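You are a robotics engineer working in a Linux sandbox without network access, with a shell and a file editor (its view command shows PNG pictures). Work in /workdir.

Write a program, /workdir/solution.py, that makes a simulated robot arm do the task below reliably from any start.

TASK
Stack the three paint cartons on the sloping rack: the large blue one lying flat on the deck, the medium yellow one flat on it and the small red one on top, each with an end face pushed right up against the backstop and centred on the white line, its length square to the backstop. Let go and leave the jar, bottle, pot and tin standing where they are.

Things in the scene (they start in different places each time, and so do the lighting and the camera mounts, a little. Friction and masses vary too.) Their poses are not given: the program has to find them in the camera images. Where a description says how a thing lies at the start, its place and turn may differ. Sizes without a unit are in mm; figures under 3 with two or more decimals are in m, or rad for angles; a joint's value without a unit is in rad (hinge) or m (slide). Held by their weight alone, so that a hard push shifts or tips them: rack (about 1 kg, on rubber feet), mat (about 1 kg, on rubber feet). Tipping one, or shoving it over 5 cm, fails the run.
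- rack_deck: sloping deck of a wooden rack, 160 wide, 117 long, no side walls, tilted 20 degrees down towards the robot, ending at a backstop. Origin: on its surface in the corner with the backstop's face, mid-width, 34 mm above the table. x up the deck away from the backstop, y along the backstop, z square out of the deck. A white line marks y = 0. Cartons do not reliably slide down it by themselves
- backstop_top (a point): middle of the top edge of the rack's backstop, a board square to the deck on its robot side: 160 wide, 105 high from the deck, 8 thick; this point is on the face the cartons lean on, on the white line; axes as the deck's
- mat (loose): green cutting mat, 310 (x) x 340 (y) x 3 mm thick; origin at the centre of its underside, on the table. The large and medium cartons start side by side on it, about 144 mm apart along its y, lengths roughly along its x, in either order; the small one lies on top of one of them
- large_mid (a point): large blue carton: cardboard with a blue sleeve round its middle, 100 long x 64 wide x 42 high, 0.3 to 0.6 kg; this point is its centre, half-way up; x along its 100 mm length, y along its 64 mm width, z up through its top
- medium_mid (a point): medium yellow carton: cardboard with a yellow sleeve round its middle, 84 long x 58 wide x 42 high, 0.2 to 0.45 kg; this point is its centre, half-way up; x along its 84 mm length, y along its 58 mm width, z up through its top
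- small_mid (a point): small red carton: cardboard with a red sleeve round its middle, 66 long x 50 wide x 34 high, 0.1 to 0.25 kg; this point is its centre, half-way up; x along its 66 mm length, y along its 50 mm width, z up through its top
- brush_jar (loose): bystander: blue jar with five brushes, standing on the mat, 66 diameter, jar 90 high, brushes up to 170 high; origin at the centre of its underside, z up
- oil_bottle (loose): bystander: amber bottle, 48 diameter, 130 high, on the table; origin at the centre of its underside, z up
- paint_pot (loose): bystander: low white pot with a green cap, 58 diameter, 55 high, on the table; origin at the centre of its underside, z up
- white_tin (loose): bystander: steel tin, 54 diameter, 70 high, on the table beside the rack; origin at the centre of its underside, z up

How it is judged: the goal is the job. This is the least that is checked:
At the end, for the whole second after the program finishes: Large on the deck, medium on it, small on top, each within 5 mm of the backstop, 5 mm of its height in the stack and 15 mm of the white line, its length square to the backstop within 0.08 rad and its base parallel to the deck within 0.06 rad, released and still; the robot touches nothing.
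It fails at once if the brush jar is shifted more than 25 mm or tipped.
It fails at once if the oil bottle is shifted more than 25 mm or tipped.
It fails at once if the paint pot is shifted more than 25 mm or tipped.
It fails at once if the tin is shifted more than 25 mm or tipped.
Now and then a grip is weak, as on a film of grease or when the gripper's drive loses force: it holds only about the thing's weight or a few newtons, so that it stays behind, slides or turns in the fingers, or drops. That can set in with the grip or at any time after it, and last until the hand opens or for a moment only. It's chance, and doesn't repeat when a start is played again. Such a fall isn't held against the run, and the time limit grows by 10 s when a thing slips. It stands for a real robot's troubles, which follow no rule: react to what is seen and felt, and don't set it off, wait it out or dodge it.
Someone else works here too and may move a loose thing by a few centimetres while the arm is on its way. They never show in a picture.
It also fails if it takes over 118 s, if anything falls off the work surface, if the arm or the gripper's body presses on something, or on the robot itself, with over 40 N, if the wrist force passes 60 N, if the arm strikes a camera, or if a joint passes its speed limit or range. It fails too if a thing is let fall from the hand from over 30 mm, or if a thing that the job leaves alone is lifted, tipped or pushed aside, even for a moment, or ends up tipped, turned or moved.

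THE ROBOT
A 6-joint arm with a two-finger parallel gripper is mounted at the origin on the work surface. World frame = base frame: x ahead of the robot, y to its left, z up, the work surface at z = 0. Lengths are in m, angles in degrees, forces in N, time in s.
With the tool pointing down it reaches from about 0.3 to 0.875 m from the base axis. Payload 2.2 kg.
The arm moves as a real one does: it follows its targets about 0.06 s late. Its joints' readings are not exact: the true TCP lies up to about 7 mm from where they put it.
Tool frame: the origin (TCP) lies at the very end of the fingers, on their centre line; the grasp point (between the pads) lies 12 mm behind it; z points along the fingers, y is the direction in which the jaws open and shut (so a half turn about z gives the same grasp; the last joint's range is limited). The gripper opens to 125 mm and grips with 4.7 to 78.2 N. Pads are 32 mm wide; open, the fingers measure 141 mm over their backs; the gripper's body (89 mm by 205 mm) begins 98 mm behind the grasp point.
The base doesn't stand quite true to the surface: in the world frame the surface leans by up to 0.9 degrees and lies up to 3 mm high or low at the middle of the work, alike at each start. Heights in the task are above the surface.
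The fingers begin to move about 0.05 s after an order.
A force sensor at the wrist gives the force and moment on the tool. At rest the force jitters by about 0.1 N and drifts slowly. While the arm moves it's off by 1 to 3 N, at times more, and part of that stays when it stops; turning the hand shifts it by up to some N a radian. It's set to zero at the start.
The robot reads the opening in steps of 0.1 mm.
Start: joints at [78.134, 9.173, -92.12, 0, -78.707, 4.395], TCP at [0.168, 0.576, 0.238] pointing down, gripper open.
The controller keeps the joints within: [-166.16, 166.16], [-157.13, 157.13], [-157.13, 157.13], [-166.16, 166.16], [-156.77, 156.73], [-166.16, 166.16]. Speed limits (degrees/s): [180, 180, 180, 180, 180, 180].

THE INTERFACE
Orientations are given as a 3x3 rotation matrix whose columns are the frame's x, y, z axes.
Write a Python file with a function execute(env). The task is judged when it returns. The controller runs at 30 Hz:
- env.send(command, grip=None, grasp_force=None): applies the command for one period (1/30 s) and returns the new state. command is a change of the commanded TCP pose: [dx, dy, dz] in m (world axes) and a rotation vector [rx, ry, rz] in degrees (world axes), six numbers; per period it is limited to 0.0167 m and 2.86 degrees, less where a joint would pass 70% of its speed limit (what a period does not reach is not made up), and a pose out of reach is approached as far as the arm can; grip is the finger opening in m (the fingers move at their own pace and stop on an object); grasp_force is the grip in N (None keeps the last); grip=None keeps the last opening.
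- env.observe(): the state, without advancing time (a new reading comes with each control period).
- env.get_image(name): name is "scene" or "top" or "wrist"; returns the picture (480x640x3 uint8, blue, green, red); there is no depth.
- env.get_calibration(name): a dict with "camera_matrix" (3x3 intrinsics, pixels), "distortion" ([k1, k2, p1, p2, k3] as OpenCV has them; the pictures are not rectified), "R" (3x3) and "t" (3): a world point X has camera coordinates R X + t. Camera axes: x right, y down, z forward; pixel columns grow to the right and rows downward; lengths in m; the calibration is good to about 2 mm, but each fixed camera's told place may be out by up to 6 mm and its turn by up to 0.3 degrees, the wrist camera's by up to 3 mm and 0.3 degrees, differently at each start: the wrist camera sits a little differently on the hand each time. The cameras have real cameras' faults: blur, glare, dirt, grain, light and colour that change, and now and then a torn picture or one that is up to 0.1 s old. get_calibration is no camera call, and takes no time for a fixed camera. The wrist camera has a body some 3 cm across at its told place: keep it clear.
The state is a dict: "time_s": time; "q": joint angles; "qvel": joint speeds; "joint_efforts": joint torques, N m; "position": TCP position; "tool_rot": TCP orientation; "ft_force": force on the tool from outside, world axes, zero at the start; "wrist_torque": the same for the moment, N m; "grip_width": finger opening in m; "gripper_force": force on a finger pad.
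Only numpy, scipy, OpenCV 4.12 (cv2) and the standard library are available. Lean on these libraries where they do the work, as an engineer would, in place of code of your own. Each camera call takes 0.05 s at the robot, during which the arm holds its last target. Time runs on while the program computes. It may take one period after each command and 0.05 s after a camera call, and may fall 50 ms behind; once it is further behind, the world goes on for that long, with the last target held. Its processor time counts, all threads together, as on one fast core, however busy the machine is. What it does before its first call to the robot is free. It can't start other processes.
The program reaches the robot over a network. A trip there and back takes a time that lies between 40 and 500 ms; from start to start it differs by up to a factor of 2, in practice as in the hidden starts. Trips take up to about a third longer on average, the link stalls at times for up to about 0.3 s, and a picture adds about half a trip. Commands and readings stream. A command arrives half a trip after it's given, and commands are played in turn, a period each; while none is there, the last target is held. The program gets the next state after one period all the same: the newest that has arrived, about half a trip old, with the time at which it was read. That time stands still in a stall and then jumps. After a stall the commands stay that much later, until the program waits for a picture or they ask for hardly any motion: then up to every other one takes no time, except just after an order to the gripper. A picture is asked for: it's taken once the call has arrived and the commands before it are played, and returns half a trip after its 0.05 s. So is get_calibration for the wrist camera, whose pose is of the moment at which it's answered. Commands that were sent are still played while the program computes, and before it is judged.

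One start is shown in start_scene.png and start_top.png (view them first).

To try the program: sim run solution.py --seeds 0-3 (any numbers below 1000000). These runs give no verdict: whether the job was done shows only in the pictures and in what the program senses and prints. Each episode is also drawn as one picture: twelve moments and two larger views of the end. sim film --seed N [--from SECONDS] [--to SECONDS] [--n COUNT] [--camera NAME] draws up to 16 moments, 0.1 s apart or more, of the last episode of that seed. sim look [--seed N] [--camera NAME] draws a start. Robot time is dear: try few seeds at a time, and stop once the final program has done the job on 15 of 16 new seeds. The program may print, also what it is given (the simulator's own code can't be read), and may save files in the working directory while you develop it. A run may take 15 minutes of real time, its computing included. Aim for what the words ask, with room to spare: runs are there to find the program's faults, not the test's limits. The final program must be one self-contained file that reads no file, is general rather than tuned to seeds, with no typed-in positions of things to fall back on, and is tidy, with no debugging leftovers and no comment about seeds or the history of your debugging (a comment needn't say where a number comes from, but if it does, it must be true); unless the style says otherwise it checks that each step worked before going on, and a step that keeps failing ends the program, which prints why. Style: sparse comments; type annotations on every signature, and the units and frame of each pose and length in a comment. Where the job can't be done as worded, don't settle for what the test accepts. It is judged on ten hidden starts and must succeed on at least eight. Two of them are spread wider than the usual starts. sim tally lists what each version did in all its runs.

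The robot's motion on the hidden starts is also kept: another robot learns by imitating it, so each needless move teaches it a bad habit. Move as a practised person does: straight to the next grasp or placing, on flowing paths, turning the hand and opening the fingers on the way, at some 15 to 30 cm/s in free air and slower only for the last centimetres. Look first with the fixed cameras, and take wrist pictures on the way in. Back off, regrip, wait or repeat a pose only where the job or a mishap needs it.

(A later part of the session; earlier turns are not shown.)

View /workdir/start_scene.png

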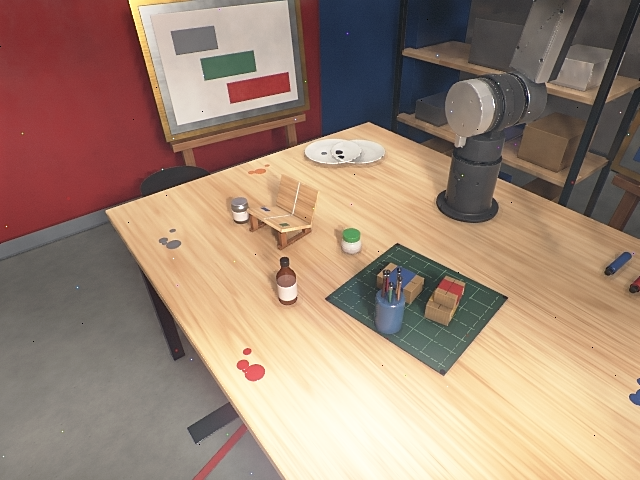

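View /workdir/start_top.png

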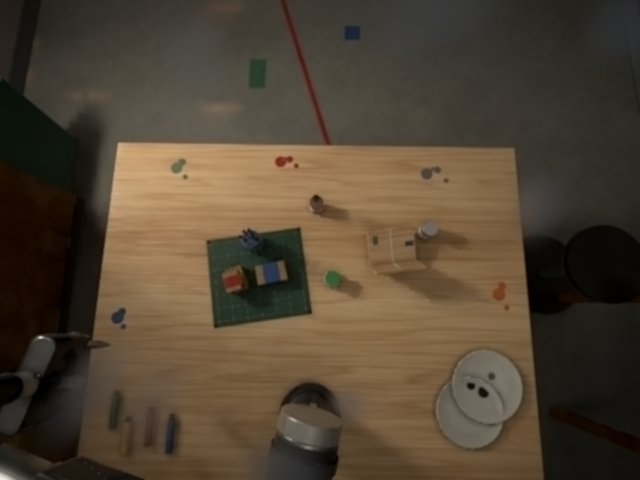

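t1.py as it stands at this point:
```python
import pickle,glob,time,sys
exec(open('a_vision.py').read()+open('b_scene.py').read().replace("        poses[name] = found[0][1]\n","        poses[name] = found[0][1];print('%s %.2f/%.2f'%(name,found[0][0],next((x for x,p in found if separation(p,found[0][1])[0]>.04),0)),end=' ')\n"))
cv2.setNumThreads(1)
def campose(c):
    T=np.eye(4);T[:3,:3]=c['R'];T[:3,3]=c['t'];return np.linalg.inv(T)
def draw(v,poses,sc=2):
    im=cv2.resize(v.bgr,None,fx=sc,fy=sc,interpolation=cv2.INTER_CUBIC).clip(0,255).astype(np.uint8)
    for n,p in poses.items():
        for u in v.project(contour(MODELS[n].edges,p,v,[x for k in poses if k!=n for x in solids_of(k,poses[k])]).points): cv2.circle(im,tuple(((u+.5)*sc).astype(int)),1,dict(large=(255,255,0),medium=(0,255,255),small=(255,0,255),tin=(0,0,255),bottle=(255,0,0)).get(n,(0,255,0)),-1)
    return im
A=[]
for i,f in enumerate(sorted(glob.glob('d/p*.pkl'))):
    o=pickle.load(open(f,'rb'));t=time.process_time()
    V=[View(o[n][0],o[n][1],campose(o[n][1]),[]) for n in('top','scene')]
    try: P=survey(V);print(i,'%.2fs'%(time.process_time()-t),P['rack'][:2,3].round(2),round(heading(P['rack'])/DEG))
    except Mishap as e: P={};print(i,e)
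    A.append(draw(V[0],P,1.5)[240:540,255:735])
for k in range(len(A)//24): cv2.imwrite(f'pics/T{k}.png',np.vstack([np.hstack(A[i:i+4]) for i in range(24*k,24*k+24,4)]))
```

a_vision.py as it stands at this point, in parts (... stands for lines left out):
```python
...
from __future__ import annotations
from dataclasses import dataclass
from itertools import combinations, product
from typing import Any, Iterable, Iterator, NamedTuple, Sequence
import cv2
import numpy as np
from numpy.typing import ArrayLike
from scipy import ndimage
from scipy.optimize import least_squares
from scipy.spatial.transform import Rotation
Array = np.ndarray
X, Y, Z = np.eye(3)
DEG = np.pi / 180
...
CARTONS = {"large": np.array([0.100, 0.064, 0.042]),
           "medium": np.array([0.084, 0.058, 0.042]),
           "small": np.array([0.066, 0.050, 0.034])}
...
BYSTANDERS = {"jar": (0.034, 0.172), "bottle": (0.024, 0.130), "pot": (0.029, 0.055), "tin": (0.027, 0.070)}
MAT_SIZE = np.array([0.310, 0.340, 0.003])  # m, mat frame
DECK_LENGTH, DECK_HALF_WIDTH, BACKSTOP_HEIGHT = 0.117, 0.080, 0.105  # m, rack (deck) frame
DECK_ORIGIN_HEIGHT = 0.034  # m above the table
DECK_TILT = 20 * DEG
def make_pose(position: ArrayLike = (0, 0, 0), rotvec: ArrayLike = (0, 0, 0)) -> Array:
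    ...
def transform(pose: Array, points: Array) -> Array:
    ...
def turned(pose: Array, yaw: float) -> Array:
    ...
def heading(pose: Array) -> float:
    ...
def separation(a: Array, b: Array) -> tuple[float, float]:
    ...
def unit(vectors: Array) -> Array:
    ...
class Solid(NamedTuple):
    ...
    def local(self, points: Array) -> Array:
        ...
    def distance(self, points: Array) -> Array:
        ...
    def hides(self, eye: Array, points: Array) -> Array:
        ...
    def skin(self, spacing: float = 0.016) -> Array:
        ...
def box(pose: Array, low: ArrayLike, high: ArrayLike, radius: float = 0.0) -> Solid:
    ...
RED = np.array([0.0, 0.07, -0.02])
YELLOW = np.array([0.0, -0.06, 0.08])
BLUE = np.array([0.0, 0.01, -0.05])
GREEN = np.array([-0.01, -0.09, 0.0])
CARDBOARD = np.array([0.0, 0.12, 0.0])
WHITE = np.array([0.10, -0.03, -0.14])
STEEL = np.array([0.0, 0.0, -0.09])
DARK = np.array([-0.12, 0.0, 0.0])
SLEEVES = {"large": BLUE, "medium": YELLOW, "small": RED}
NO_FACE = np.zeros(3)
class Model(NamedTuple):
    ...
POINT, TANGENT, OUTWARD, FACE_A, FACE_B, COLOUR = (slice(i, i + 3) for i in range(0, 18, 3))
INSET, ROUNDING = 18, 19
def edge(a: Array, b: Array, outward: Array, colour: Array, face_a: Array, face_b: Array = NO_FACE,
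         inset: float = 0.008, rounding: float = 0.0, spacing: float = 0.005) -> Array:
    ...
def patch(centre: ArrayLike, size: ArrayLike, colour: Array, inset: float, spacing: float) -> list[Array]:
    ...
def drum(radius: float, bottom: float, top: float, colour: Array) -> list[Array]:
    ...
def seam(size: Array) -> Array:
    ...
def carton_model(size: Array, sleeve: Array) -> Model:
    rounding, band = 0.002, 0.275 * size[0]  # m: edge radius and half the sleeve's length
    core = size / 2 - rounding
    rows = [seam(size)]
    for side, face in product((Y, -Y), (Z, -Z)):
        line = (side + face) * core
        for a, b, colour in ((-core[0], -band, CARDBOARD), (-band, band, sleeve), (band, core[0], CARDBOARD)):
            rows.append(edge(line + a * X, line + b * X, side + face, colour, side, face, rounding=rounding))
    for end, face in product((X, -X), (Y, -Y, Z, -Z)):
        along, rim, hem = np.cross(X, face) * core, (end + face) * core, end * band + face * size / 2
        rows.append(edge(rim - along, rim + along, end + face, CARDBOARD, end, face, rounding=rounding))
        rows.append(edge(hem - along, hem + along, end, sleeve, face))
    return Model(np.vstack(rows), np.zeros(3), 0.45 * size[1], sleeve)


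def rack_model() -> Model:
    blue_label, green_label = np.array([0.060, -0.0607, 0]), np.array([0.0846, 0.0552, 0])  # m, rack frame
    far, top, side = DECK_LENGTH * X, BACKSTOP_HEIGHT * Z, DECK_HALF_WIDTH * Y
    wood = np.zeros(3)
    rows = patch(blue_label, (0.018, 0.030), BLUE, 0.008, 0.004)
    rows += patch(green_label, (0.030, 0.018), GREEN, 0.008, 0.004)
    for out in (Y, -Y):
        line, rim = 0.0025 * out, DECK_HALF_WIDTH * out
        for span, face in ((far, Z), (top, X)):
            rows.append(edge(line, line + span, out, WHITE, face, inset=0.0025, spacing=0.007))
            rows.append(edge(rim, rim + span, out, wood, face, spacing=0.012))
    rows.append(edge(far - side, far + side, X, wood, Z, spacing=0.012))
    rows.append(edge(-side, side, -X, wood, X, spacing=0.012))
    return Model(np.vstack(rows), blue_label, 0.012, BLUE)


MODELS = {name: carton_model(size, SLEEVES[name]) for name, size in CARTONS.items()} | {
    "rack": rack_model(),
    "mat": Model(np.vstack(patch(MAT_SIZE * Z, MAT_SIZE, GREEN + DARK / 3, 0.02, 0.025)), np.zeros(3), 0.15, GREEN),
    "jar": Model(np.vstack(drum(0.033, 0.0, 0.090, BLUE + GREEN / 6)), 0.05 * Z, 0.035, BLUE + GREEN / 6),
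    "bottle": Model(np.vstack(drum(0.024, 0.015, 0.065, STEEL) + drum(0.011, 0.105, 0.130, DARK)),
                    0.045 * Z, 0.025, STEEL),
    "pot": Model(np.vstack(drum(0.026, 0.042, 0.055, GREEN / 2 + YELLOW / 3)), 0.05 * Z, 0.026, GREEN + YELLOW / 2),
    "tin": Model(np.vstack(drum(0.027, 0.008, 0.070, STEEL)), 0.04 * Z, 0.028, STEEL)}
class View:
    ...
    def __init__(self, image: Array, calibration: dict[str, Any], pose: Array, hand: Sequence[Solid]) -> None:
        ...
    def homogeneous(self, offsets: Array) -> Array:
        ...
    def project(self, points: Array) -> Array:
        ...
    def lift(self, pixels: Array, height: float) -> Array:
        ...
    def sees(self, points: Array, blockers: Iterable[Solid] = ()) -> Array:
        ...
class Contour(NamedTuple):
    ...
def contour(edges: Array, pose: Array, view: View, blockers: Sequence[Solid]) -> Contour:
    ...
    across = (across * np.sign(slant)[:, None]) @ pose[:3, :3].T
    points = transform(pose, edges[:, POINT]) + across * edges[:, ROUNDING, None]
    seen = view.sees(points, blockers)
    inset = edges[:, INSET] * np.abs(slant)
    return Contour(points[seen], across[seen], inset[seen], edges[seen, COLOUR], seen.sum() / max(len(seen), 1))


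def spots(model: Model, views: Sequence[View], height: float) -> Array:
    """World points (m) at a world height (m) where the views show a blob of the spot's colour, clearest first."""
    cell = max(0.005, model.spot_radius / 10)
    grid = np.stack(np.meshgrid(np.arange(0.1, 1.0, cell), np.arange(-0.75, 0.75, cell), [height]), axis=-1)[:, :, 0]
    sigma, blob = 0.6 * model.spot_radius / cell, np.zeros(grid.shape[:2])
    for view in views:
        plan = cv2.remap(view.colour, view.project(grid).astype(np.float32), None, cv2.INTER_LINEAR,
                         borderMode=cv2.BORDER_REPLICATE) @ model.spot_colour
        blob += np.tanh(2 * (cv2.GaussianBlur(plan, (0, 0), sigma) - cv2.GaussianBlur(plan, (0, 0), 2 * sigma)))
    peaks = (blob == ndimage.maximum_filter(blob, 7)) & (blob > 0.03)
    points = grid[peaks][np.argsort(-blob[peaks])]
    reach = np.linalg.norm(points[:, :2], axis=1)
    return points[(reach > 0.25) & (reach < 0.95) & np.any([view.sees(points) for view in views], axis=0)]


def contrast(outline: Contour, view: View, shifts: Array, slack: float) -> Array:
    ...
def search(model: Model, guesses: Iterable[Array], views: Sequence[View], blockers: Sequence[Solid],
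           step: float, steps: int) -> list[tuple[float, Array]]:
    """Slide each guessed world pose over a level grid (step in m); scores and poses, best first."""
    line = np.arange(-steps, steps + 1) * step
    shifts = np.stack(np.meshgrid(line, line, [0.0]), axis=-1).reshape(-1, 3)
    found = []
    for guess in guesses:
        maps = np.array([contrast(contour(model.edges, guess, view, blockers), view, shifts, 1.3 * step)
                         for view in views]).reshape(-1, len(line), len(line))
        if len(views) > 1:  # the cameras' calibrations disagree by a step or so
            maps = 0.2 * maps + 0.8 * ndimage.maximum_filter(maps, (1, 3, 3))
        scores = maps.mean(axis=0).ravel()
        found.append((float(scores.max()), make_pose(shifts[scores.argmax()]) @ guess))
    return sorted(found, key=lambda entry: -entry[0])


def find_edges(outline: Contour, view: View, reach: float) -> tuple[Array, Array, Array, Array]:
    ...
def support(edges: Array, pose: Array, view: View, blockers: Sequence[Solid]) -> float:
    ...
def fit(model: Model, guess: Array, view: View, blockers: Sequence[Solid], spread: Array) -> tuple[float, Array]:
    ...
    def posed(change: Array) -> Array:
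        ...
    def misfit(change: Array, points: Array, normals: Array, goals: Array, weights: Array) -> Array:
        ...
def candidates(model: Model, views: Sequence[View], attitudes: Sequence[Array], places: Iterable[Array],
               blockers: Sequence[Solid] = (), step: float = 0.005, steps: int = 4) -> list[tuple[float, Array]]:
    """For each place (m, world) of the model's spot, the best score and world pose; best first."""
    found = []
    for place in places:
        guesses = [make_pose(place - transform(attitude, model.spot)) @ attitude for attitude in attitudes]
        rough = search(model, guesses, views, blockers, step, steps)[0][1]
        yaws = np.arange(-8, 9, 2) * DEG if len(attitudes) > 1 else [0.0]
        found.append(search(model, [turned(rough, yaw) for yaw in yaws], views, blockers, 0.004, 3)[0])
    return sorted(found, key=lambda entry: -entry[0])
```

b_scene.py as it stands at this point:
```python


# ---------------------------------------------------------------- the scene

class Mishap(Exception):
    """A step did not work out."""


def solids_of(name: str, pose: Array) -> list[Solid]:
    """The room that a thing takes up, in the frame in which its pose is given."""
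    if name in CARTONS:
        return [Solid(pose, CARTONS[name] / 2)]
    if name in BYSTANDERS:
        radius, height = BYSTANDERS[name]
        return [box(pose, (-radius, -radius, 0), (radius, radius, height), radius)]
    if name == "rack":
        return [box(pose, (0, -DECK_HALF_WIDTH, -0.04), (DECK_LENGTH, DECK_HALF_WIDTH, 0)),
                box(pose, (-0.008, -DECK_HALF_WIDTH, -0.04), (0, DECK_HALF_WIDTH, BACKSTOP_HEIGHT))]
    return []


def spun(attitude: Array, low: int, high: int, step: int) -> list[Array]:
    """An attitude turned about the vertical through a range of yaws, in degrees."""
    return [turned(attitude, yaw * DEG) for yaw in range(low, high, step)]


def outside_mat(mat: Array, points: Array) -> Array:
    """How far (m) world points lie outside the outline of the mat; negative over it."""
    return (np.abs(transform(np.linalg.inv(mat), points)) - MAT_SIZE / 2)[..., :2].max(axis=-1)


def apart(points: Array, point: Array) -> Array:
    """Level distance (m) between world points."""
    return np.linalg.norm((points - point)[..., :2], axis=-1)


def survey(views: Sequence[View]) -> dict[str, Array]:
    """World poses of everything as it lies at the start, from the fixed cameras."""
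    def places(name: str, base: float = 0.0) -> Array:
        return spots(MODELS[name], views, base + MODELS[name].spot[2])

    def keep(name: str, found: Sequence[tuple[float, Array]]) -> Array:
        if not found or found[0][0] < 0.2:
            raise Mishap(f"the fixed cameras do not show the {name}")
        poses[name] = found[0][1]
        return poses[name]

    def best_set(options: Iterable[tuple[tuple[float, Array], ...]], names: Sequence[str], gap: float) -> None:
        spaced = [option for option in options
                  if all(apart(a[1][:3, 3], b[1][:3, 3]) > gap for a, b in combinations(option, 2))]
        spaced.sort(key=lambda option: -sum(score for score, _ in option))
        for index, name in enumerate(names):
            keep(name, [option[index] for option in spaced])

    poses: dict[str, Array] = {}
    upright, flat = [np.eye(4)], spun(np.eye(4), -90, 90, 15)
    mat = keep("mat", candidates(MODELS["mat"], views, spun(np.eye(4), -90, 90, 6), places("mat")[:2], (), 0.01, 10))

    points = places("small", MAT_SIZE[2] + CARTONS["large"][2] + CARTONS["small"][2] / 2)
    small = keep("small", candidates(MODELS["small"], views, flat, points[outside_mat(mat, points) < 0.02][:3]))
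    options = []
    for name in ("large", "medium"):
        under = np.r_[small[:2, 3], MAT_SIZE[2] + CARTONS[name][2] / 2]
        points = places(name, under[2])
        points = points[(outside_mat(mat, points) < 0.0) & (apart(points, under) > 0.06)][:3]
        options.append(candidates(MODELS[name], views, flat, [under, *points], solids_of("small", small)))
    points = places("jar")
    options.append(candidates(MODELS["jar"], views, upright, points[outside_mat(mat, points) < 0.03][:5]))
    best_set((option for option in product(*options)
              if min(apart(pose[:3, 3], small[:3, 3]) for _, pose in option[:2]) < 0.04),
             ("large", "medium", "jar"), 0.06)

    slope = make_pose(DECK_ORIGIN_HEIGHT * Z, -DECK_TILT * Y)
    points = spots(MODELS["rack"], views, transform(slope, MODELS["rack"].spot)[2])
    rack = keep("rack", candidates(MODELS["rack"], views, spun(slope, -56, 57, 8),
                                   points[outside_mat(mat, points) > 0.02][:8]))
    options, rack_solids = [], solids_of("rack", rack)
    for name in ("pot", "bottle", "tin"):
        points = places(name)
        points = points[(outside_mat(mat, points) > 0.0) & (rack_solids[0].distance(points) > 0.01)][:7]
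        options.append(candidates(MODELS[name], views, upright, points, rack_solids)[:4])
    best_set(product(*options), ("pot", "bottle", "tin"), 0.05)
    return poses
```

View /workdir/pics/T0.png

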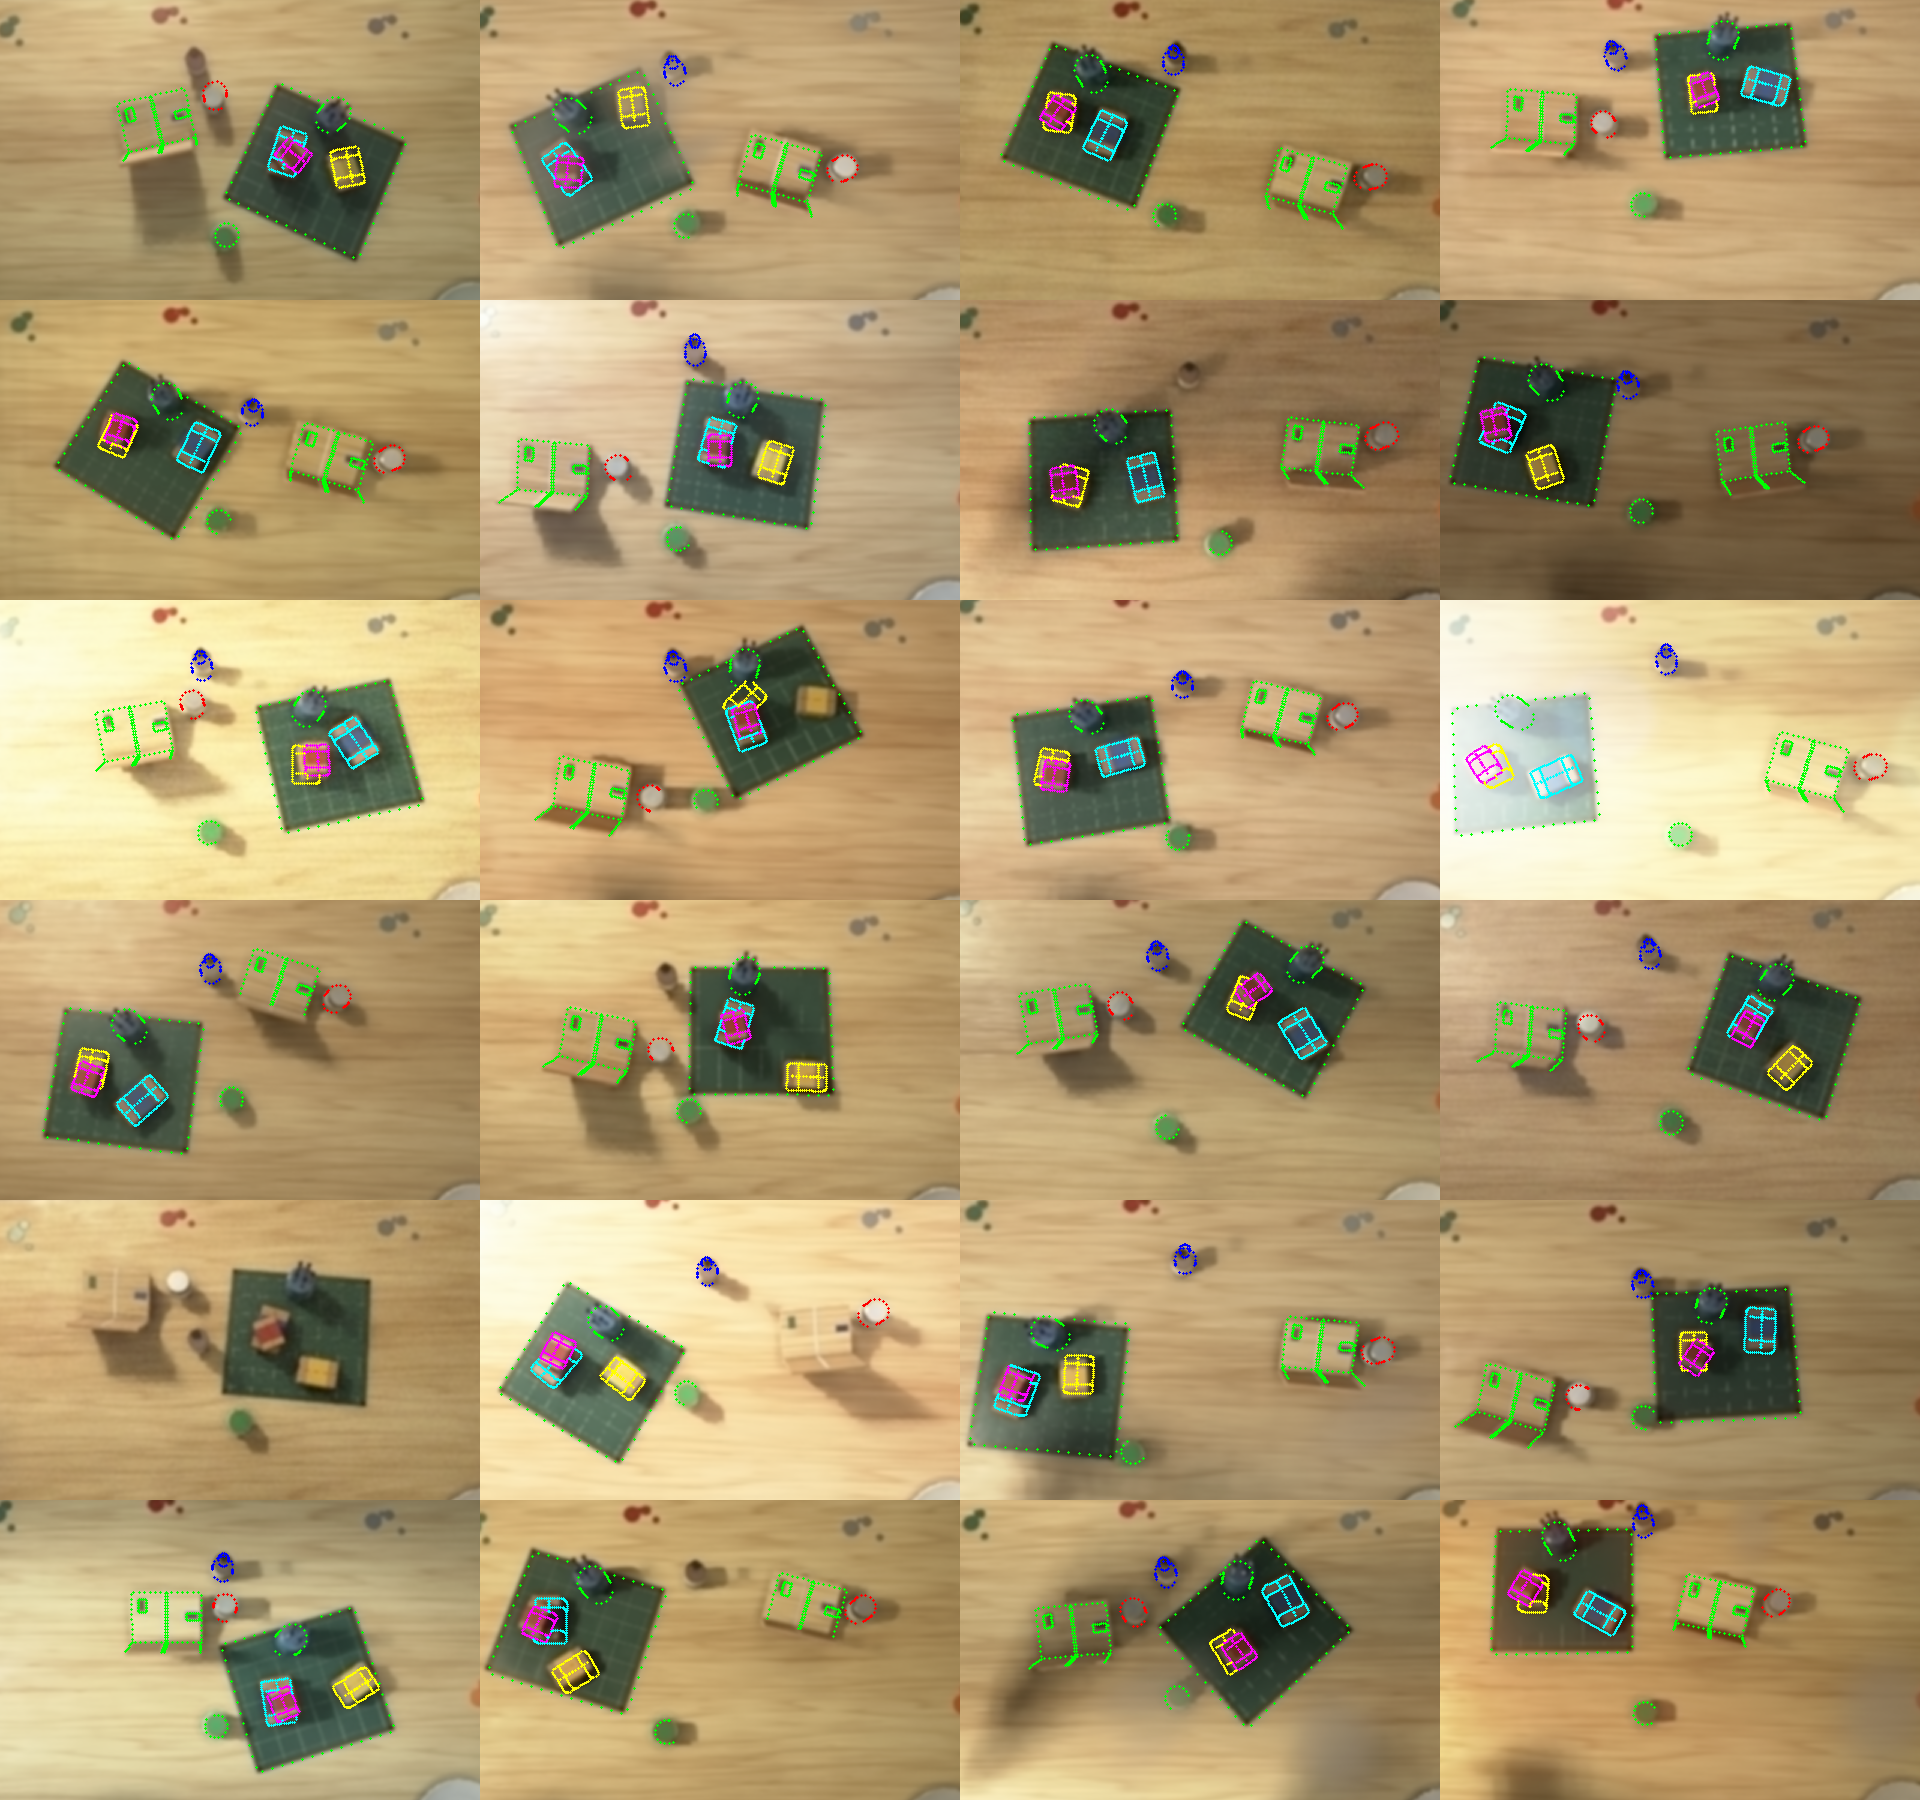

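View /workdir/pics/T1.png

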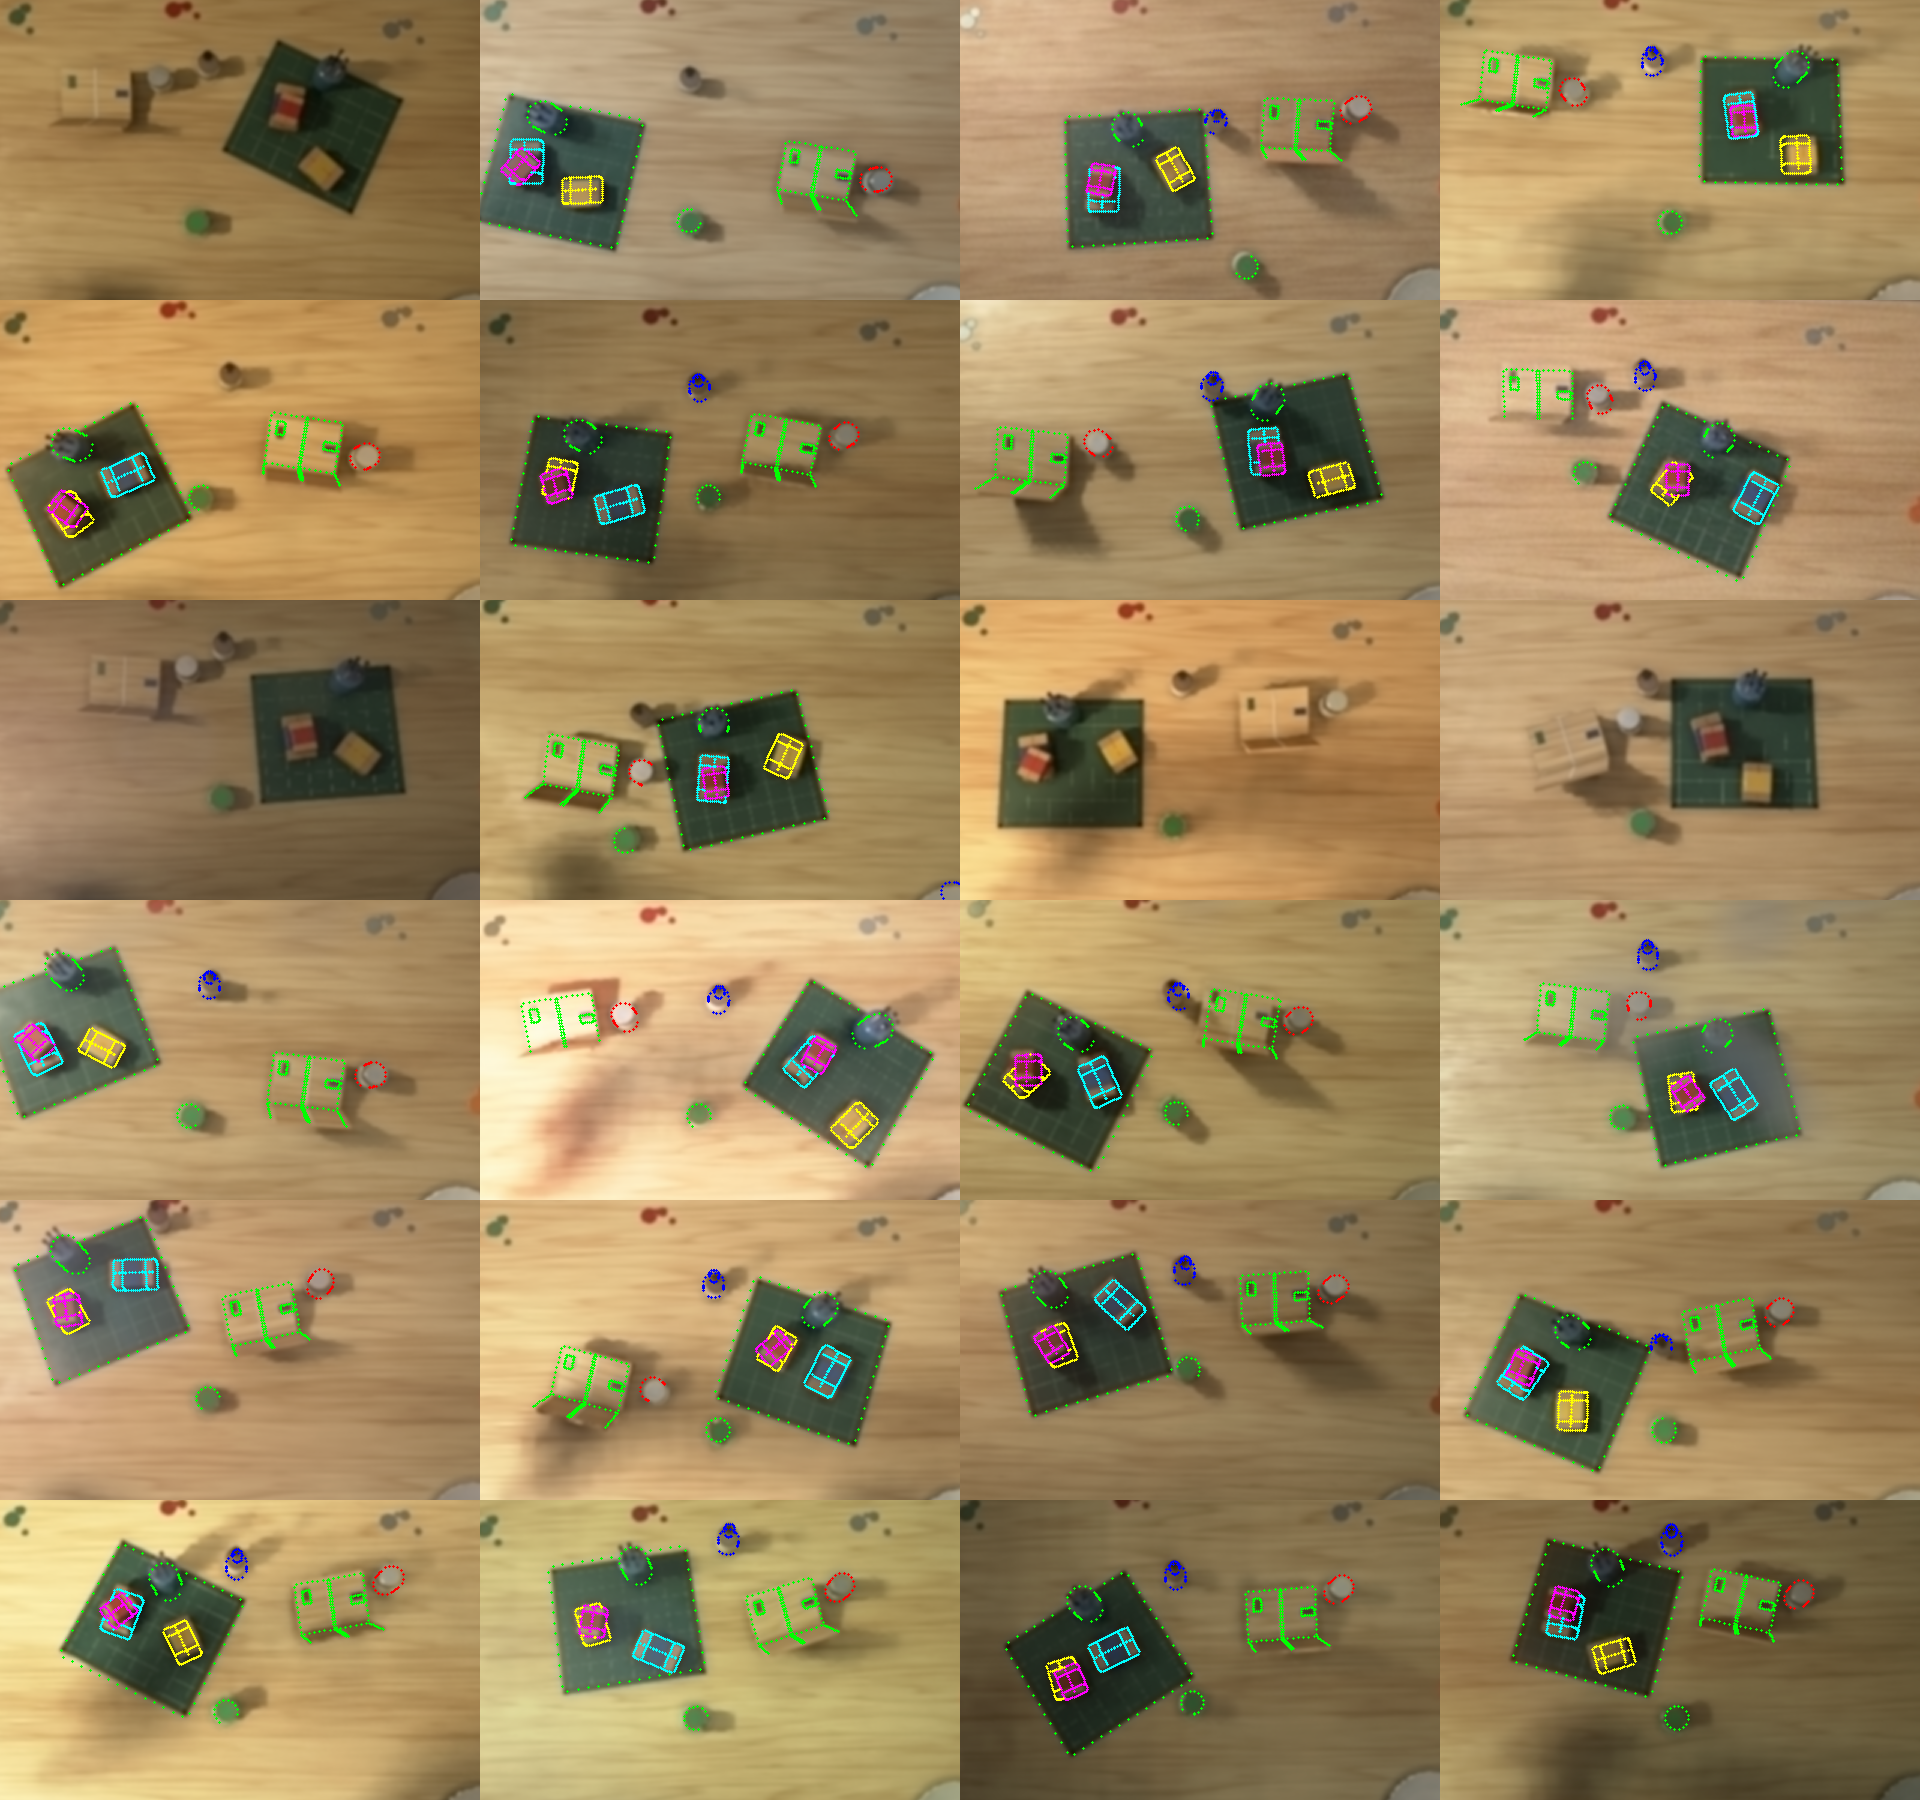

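```bash
cd /workdir; python3 - <<'E'
s=open('a_vision.py').read()
s=s.replace('''        blob += np.tanh(2 * (cv2.GaussianBlur(plan, (0, 0), sigma) - cv2.GaussianBlur(plan, (0, 0), 2 * sigma)))
''','''        excess = np.tanh(2 * (cv2.GaussianBlur(plan, (0, 0), sigma) - cv2.GaussianBlur(plan, (0, 0), 2 * sigma)))
        blob += loosened(excess.clip(0), cell) if len(views) > 1 else excess
''')
s=s.replace('''def spots(''','''def loosened(scores: Array, cell: float) -> Array:
    """One fixed camera's scores on a grid (cell in m), spread to allow for its calibration error."""
    size = 2 * round(0.007 / cell) + 1
    return 0.25 * scores + 0.75 * cv2.dilate(scores, np.ones((size, size)))


def spots(''')
a=s.index("        maps = np.array([contrast");b=s.index("        found.append((float(scores.max())")
s=s[:a]+'''        scores = np.zeros((len(line), len(line)))
        for view in views:
            outline = contour(model.edges, guess, view, blockers)
            votes = contrast(outline, view, shifts, 1.3 * step).reshape(scores.shape)
            scores += loosened(votes, step) / len(views) if len(views) > 1 else votes
'''+s[b:]
s=s.replace("step: float = 0.005, steps: int = 4)","step: float = 0.005, steps: int = 6)").replace("views, blockers, 0.004, 3)[0])","views, blockers, 0.004, 4)[0])")
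s=s.replace("0.045 * Z, 0.025, STEEL),","0.10 * Z, 0.02, DARK / 2),")
s=s.replace("np.zeros(3), 0.45 * size[1], sleeve)","np.zeros(3), 0.45 * size[1], sleeve + CARDBOARD / 4)")
open('a_vision.py','w').write(s)
s=open('b_scene.py').read()
s=s.replace("points, rack_solids)[:4]","points, rack_solids, steps=10)[:5]").replace("(outside_mat(mat, points) > 0.0) &","(outside_mat(mat, points) > -0.02) &").replace("> 0.01)][:7]","> 0.01)][:12]").replace("> 0.02][:8]))","> 0.02][:10], steps=4))")
open('b_scene.py','w').write(s)
E
OMP_NUM_THREADS=1 python3 t1.py
```

```text
mat 0.74/0.12 small 0.59/0.22 large 0.60/0.19 medium 0.46/0.17 jar 0.51/0.27 rack 0.43/0.15 pot 0.77/0.21 bottle 0.49/0.29 tin 0.53/0.35 0 0.88s [0.54 0.13] 12
mat 0.70/0.10 small 0.56/0.21 large 0.45/0.13 medium 0.44/0.18 jar 0.37/0.18 rack 0.54/0.28 pot 0.82/0.21 bottle 0.51/0.31 tin 0.59/0.37 1 0.82s [ 0.43 -0.19] -16
mat 0.81/0.06 small 0.67/0.33 large 0.61/0.18 medium 0.53/0.33 jar 0.48/0.22 rack 0.29/0.23 pot 0.82/0.24 bottle 0.55/0.42 tin 0.51/0.38 2 0.75s [ 0.4 -0.3] -14
mat 0.85/0.06 small 0.69/0.35 large 0.52/0.23 medium 0.52/0.25 jar 0.51/0.26 rack 0.60/0.23 pot 0.84/0.22 bottle 0.61/0.30 tin 0.70/0.31 3 0.77s [0.52 0.29] -4
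mat 0.79/0.00 small 0.69/0.34 large 0.52/0.16 medium 0.49/0.17 jar 0.41/0.17 rack 0.45/0.28 pot 0.83/0.30 bottle 0.61/0.28 tin 0.62/0.44 4 0.75s [ 0.46 -0.24] -16
mat 0.84/0.00 small 0.61/0.27 large 0.58/0.28 medium 0.50/0.21 jar 0.52/0.26 rack 0.53/0.31 pot 0.83/0.29 bottle 0.62/0.32 tin 0.52/0.39 5 0.74s [0.42 0.31] -6
mat 0.87/0.13 small 0.64/0.30 large 0.58/0.19 medium 0.52/0.29 jar 0.39/0.18 rack 0.44/0.21 pot 0.82/0.24 bottle 0.51/0.34 tin 0.53/0.35 6 0.63s [ 0.48 -0.34] -6
mat 0.86/0.10 small 0.69/0.33 large 0.68/0.22 medium 0.49/0.12 jar 0.43/0.23 rack 0.46/0.22 pot 0.83/0.18 bottle 0.61/0.32 tin 0.61/0.30 7 0.70s [ 0.47 -0.26] 10
mat 0.84/0.00 small 0.63/0.31 large 0.47/0.16 medium 0.52/0.22 jar 0.47/0.16 rack 0.46/0.14 pot 0.82/0.23 bottle 0.56/0.37 tin 0.52/0.32 8 0.74s [0.53 0.18] 8
mat 0.81/0.07 small 0.69/0.31 large 0.62/0.22 medium 0.42/0.37 jar 0.51/0.19 rack 0.57/0.18 pot 0.84/0.27 bottle 0.50/0.30 tin 0.62/0.28 9 0.81s [0.37 0.25] -10
mat 0.85/0.16 small 0.70/0.32 large 0.57/0.23 medium 0.48/0.20 jar 0.39/0.18 rack 0.48/0.22 pot 0.82/0.29 bottle 0.54/0.35 tin 0.57/0.36 10 0.76s [ 0.54 -0.25] -12
mat 0.61/0.08 small 0.42/0.28 large 0.47/0.24 medium 0.29/0.16 jar 0.32/0.16 rack 0.38/0.25 pot 0.72/0.22 bottle 0.57/0.30 tin 0.41/0.32 11 0.81s [ 0.43 -0.32] -16
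mat 0.84/0.07 small 0.72/0.34 large 0.62/0.24 medium 0.51/0.26 jar 0.46/0.19 rack 0.54/0.23 pot 0.84/0.18 bottle 0.61/0.35 tin 0.61/0.31 12 0.77s [ 0.62 -0.12] -18
mat 0.74/0.00 small 0.67/0.23 large 0.63/0.19 medium 0.45/0.41 jar 0.48/0.24 rack 0.52/0.24 pot 0.78/0.17 bottle 0.41/0.32 tin 0.50/0.34 13 0.80s [0.49 0.23] -12
mat 0.81/0.00 small 0.66/0.26 large 0.57/0.38 medium 0.55/0.37 jar 0.54/0.24 rack 0.57/0.23 pot 0.82/0.25 bottle 0.57/0.35 tin 0.64/0.35 14 0.77s [0.52 0.25] 10
mat 0.81/0.09 small 0.59/0.25 large 0.59/0.26 medium 0.52/0.16 jar 0.56/0.20 rack 0.50/0.28 pot 0.84/0.36 bottle 0.55/0.44 tin 0.51/0.42 15 0.83s [0.52 0.3 ] -8
mat 0.71/0.06 small 0.55/0.22 large 0.63/0.12 medium 0.43/0.38 jar 0.42/0.26 rack 0.51/0.17 pot 0.76/0.28 bottle 0.41/0.35 tin 0.55/0.29 16 0.77s [0.62 0.26] -6
mat 0.76/0.08 small 0.62/0.27 large 0.59/0.16 medium 0.41/0.36 jar 0.48/0.21 rack 0.39/0.21 pot 0.83/0.20 bottle 0.56/0.37 tin 0.52/0.34 17 0.81s [ 0.49 -0.27] 8
mat 0.80/0.08 small 0.62/0.32 large 0.62/0.06 medium 0.47/0.40 jar 0.51/0.20 rack 0.37/0.24 pot 0.81/0.17 bottle 0.60/0.26 tin 0.55/0.34 18 0.82s [ 0.47 -0.31] -6
mat 0.74/0.09 small 0.69/0.30 large 0.48/0.18 medium 0.52/0.23 jar 0.48/0.23 rack 0.50/0.24 pot 0.79/0.31 bottle 0.50/0.32 tin 0.59/0.36 19 0.80s [0.37 0.31] -16
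mat 0.75/0.09 small 0.62/0.26 large 0.62/0.18 medium 0.38/0.51 jar 0.58/0.22 rack 0.50/0.22 pot 0.81/0.26 bottle 0.60/0.49 tin 0.59/0.33 20 0.78s [0.53 0.09] 0
mat 0.77/0.11 small 0.62/0.31 large 0.53/0.14 medium 0.54/0.16 jar 0.37/0.19 rack 0.33/0.22 pot 0.81/0.21 bottle 0.46/0.30 tin 0.53/0.35 21 0.79s [ 0.58 -0.26] -16
mat 0.71/0.09 small 0.71/0.35 large 0.53/0.17 medium 0.52/0.22 jar 0.48/0.22 rack 0.50/0.18 pot 0.53/0.32 bottle 0.52/0.31 tin 0.56/0.29 22 0.78s [0.51 0.24] 4
mat 0.59/0.15 small 0.61/0.32 large 0.53/0.20 medium 0.47/0.22 jar 0.41/0.14 rack 0.45/0.23 pot 0.73/0.24 bottle 0.56/0.33 tin 0.52/0.31 23 0.78s [ 0.55 -0.13] -12
mat 0.84/0.00 small 0.63/0.35 large 0.70/0.21 medium 0.45/0.14 jar 0.52/0.22 rack 0.52/0.21 pot 0.88/0.17 bottle 0.55/0.30 tin 0.61/0.36 24 0.80s [0.59 0.3 ] 0
mat 0.85/0.06 small 0.62/0.30 large 0.55/0.18 medium 0.55/0.21 jar 0.44/0.24 rack 0.44/0.16 pot 0.80/0.23 bottle 0.57/0.34 tin 0.58/0.34 25 0.81s [ 0.41 -0.26] -8
mat 0.82/0.06 small 0.60/0.34 large 0.57/0.21 medium 0.40/0.38 jar 0.42/0.25 rack 0.43/0.24 pot 0.82/0.17 bottle 0.56/0.31 tin 0.60/0.40 26 0.66s [ 0.49 -0.28] -4
mat 0.80/0.06 small 0.67/0.22 large 0.65/0.20 medium 0.48/0.46 jar 0.50/0.13 rack 0.54/0.23 pot 0.80/0.28 bottle 0.56/0.37 tin 0.62/0.36 27 0.79s [0.6  0.35] -8
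mat 0.76/0.05 small 0.67/0.27 large 0.56/0.39 medium 0.42/0.27 jar 0.37/0.15 rack 0.42/0.24 pot 0.81/0.20 bottle 0.43/0.29 tin 0.69/0.25 28 0.69s [ 0.47 -0.18] -10
mat 0.88/0.17 small 0.66/0.29 large 0.61/0.23 medium 0.50/0.22 jar 0.39/0.18 rack 0.44/0.25 pot 0.84/0.29 bottle 0.53/0.38 tin 0.62/0.35 29 0.67s [ 0.49 -0.17] -10
mat 0.82/0.10 small 0.65/0.31 large 0.63/0.18 medium 0.46/0.22 jar 0.45/0.18 rack 0.56/0.22 pot 0.82/0.20 bottle 0.48/0.32 tin 0.65/0.33 30 0.68s [0.47 0.33] -8
mat 0.79/0.06 small 0.70/0.28 large 0.57/0.20 medium 0.53/0.24 jar 0.49/0.21 rack 0.50/0.27 pot 0.80/0.29 bottle 0.58/0.55 tin 0.57/0.34 31 0.74s [0.61 0.26] 0
mat 0.77/0.05 small 0.62/0.29 large 0.60/0.20 medium 0.45/0.45 jar 0.55/0.24 rack 0.44/0.18 pot 0.79/0.30 bottle 0.57/0.50 tin 0.57/0.33 32 0.69s [0.6 0.2] -8
mat 0.81/0.11 small 0.69/0.25 large 0.62/0.17 medium 0.54/0.55 jar 0.53/0.17 rack 0.51/0.29 pot 0.74/0.32 bottle 0.38/0.26 tin 0.55/0.37 33 0.74s [0.4  0.27] -10
mat 0.68/0.15 small 0.67/0.31 large 0.55/0.26 medium 0.45/0.42 jar 0.46/0.25 rack 0.33/0.25 pot 0.85/0.27 bottle 0.52/0.29 tin 0.54/0.34 34 0.75s [ 0.56 -0.25] 0
mat 0.80/0.08 small 0.65/0.28 large 0.63/0.17 medium 0.43/0.51 jar 0.52/0.17 rack 0.47/0.29 pot 0.84/0.19 bottle 0.51/0.48 tin 0.63/0.38 35 0.75s [0.49 0.18] 14
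mat 0.77/0.07 small 0.60/0.34 large 0.47/0.20 medium 0.49/0.13 jar 0.41/0.30 rack 0.44/0.24 pot 0.81/0.29 bottle 0.60/0.38 tin 0.60/0.35 36 0.73s [ 0.39 -0.23] -4
mat 0.74/0.09 small 0.66/0.30 large 0.63/0.15 medium 0.42/0.43 jar 0.50/0.18 rack 0.49/0.24 pot 0.79/0.25 bottle 0.50/0.33 tin 0.64/0.34 37 0.66s [0.55 0.32] 8
mat 0.76/0.08 small 0.66/0.28 large 0.45/0.16 medium 0.49/0.19 jar 0.39/0.20 rack 0.33/0.24 pot 0.82/0.22 bottle 0.45/0.28 tin 0.57/0.23 38 0.75s [ 0.53 -0.12] -12
mat 0.75/0.12 small 0.66/0.28 large 0.49/0.20 medium 0.49/0.20 jar 0.37/0.20 rack 0.53/0.22 pot 0.82/0.26 bottle 0.59/0.32 tin 0.41/0.34 39 0.74s [0.55 0.19] -8
mat 0.69/0.07 small 0.60/0.29 large 0.53/0.25 medium 0.40/0.22 jar 0.37/0.29 rack 0.41/0.24 pot 0.79/0.20 bottle 0.54/0.40 tin 0.50/0.35 40 0.71s [ 0.53 -0.13] 12
mat 0.77/0.12 small 0.61/0.26 large 0.59/0.15 medium 0.52/0.21 jar 0.47/0.18 rack 0.51/0.19 pot 0.78/0.28 bottle 0.46/0.37 tin 0.62/0.35 41 0.79s [0.41 0.26] -14
mat 0.78/0.08 small 0.60/0.37 large 0.58/0.26 medium 0.43/0.18 jar 0.47/0.26 rack 0.40/0.16 pot 0.85/0.16 bottle 0.57/0.33 tin 0.56/0.32 42 0.76s [ 0.58 -0.26] 6
mat 0.86/0.11 small 0.65/0.28 large 0.61/0.21 medium 0.56/0.44 jar 0.41/0.22 rack 0.47/0.23 pot 0.85/0.25 bottle 0.61/0.31 tin 0.57/0.33 43 0.84s [ 0.51 -0.16] 12
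mat 0.86/0.00 small 0.68/0.30 large 0.69/0.24 medium 0.50/0.38 jar 0.42/0.36 rack 0.40/0.21 pot 0.82/0.21 bottle 0.57/0.29 tin 0.55/0.33 44 0.76s [ 0.57 -0.27] 10
mat 0.41/0.05 small 0.55/0.26 large 0.45/0.18 medium 0.47/0.23 jar 0.38/0.19 rack 0.29/0.27 pot 0.59/0.26 bottle 0.61/0.32 tin 0.49/0.34 45 0.79s [ 0.56 -0.23] 16
mat 0.89/0.08 small 0.65/0.32 large 0.62/0.18 medium 0.54/0.26 jar 0.36/0.20 rack 0.46/0.16 pot 0.83/0.29 bottle 0.54/0.29 tin 0.56/0.52 46 0.77s [ 0.52 -0.25] 4
mat 0.76/0.10 small 0.58/0.25 large 0.56/0.13 medium 0.53/0.15 jar 0.45/0.20 rack 0.44/0.28 pot 0.84/0.29 bottle 0.61/0.31 tin 0.54/0.33 47 0.78s [ 0.56 -0.18] -14
```

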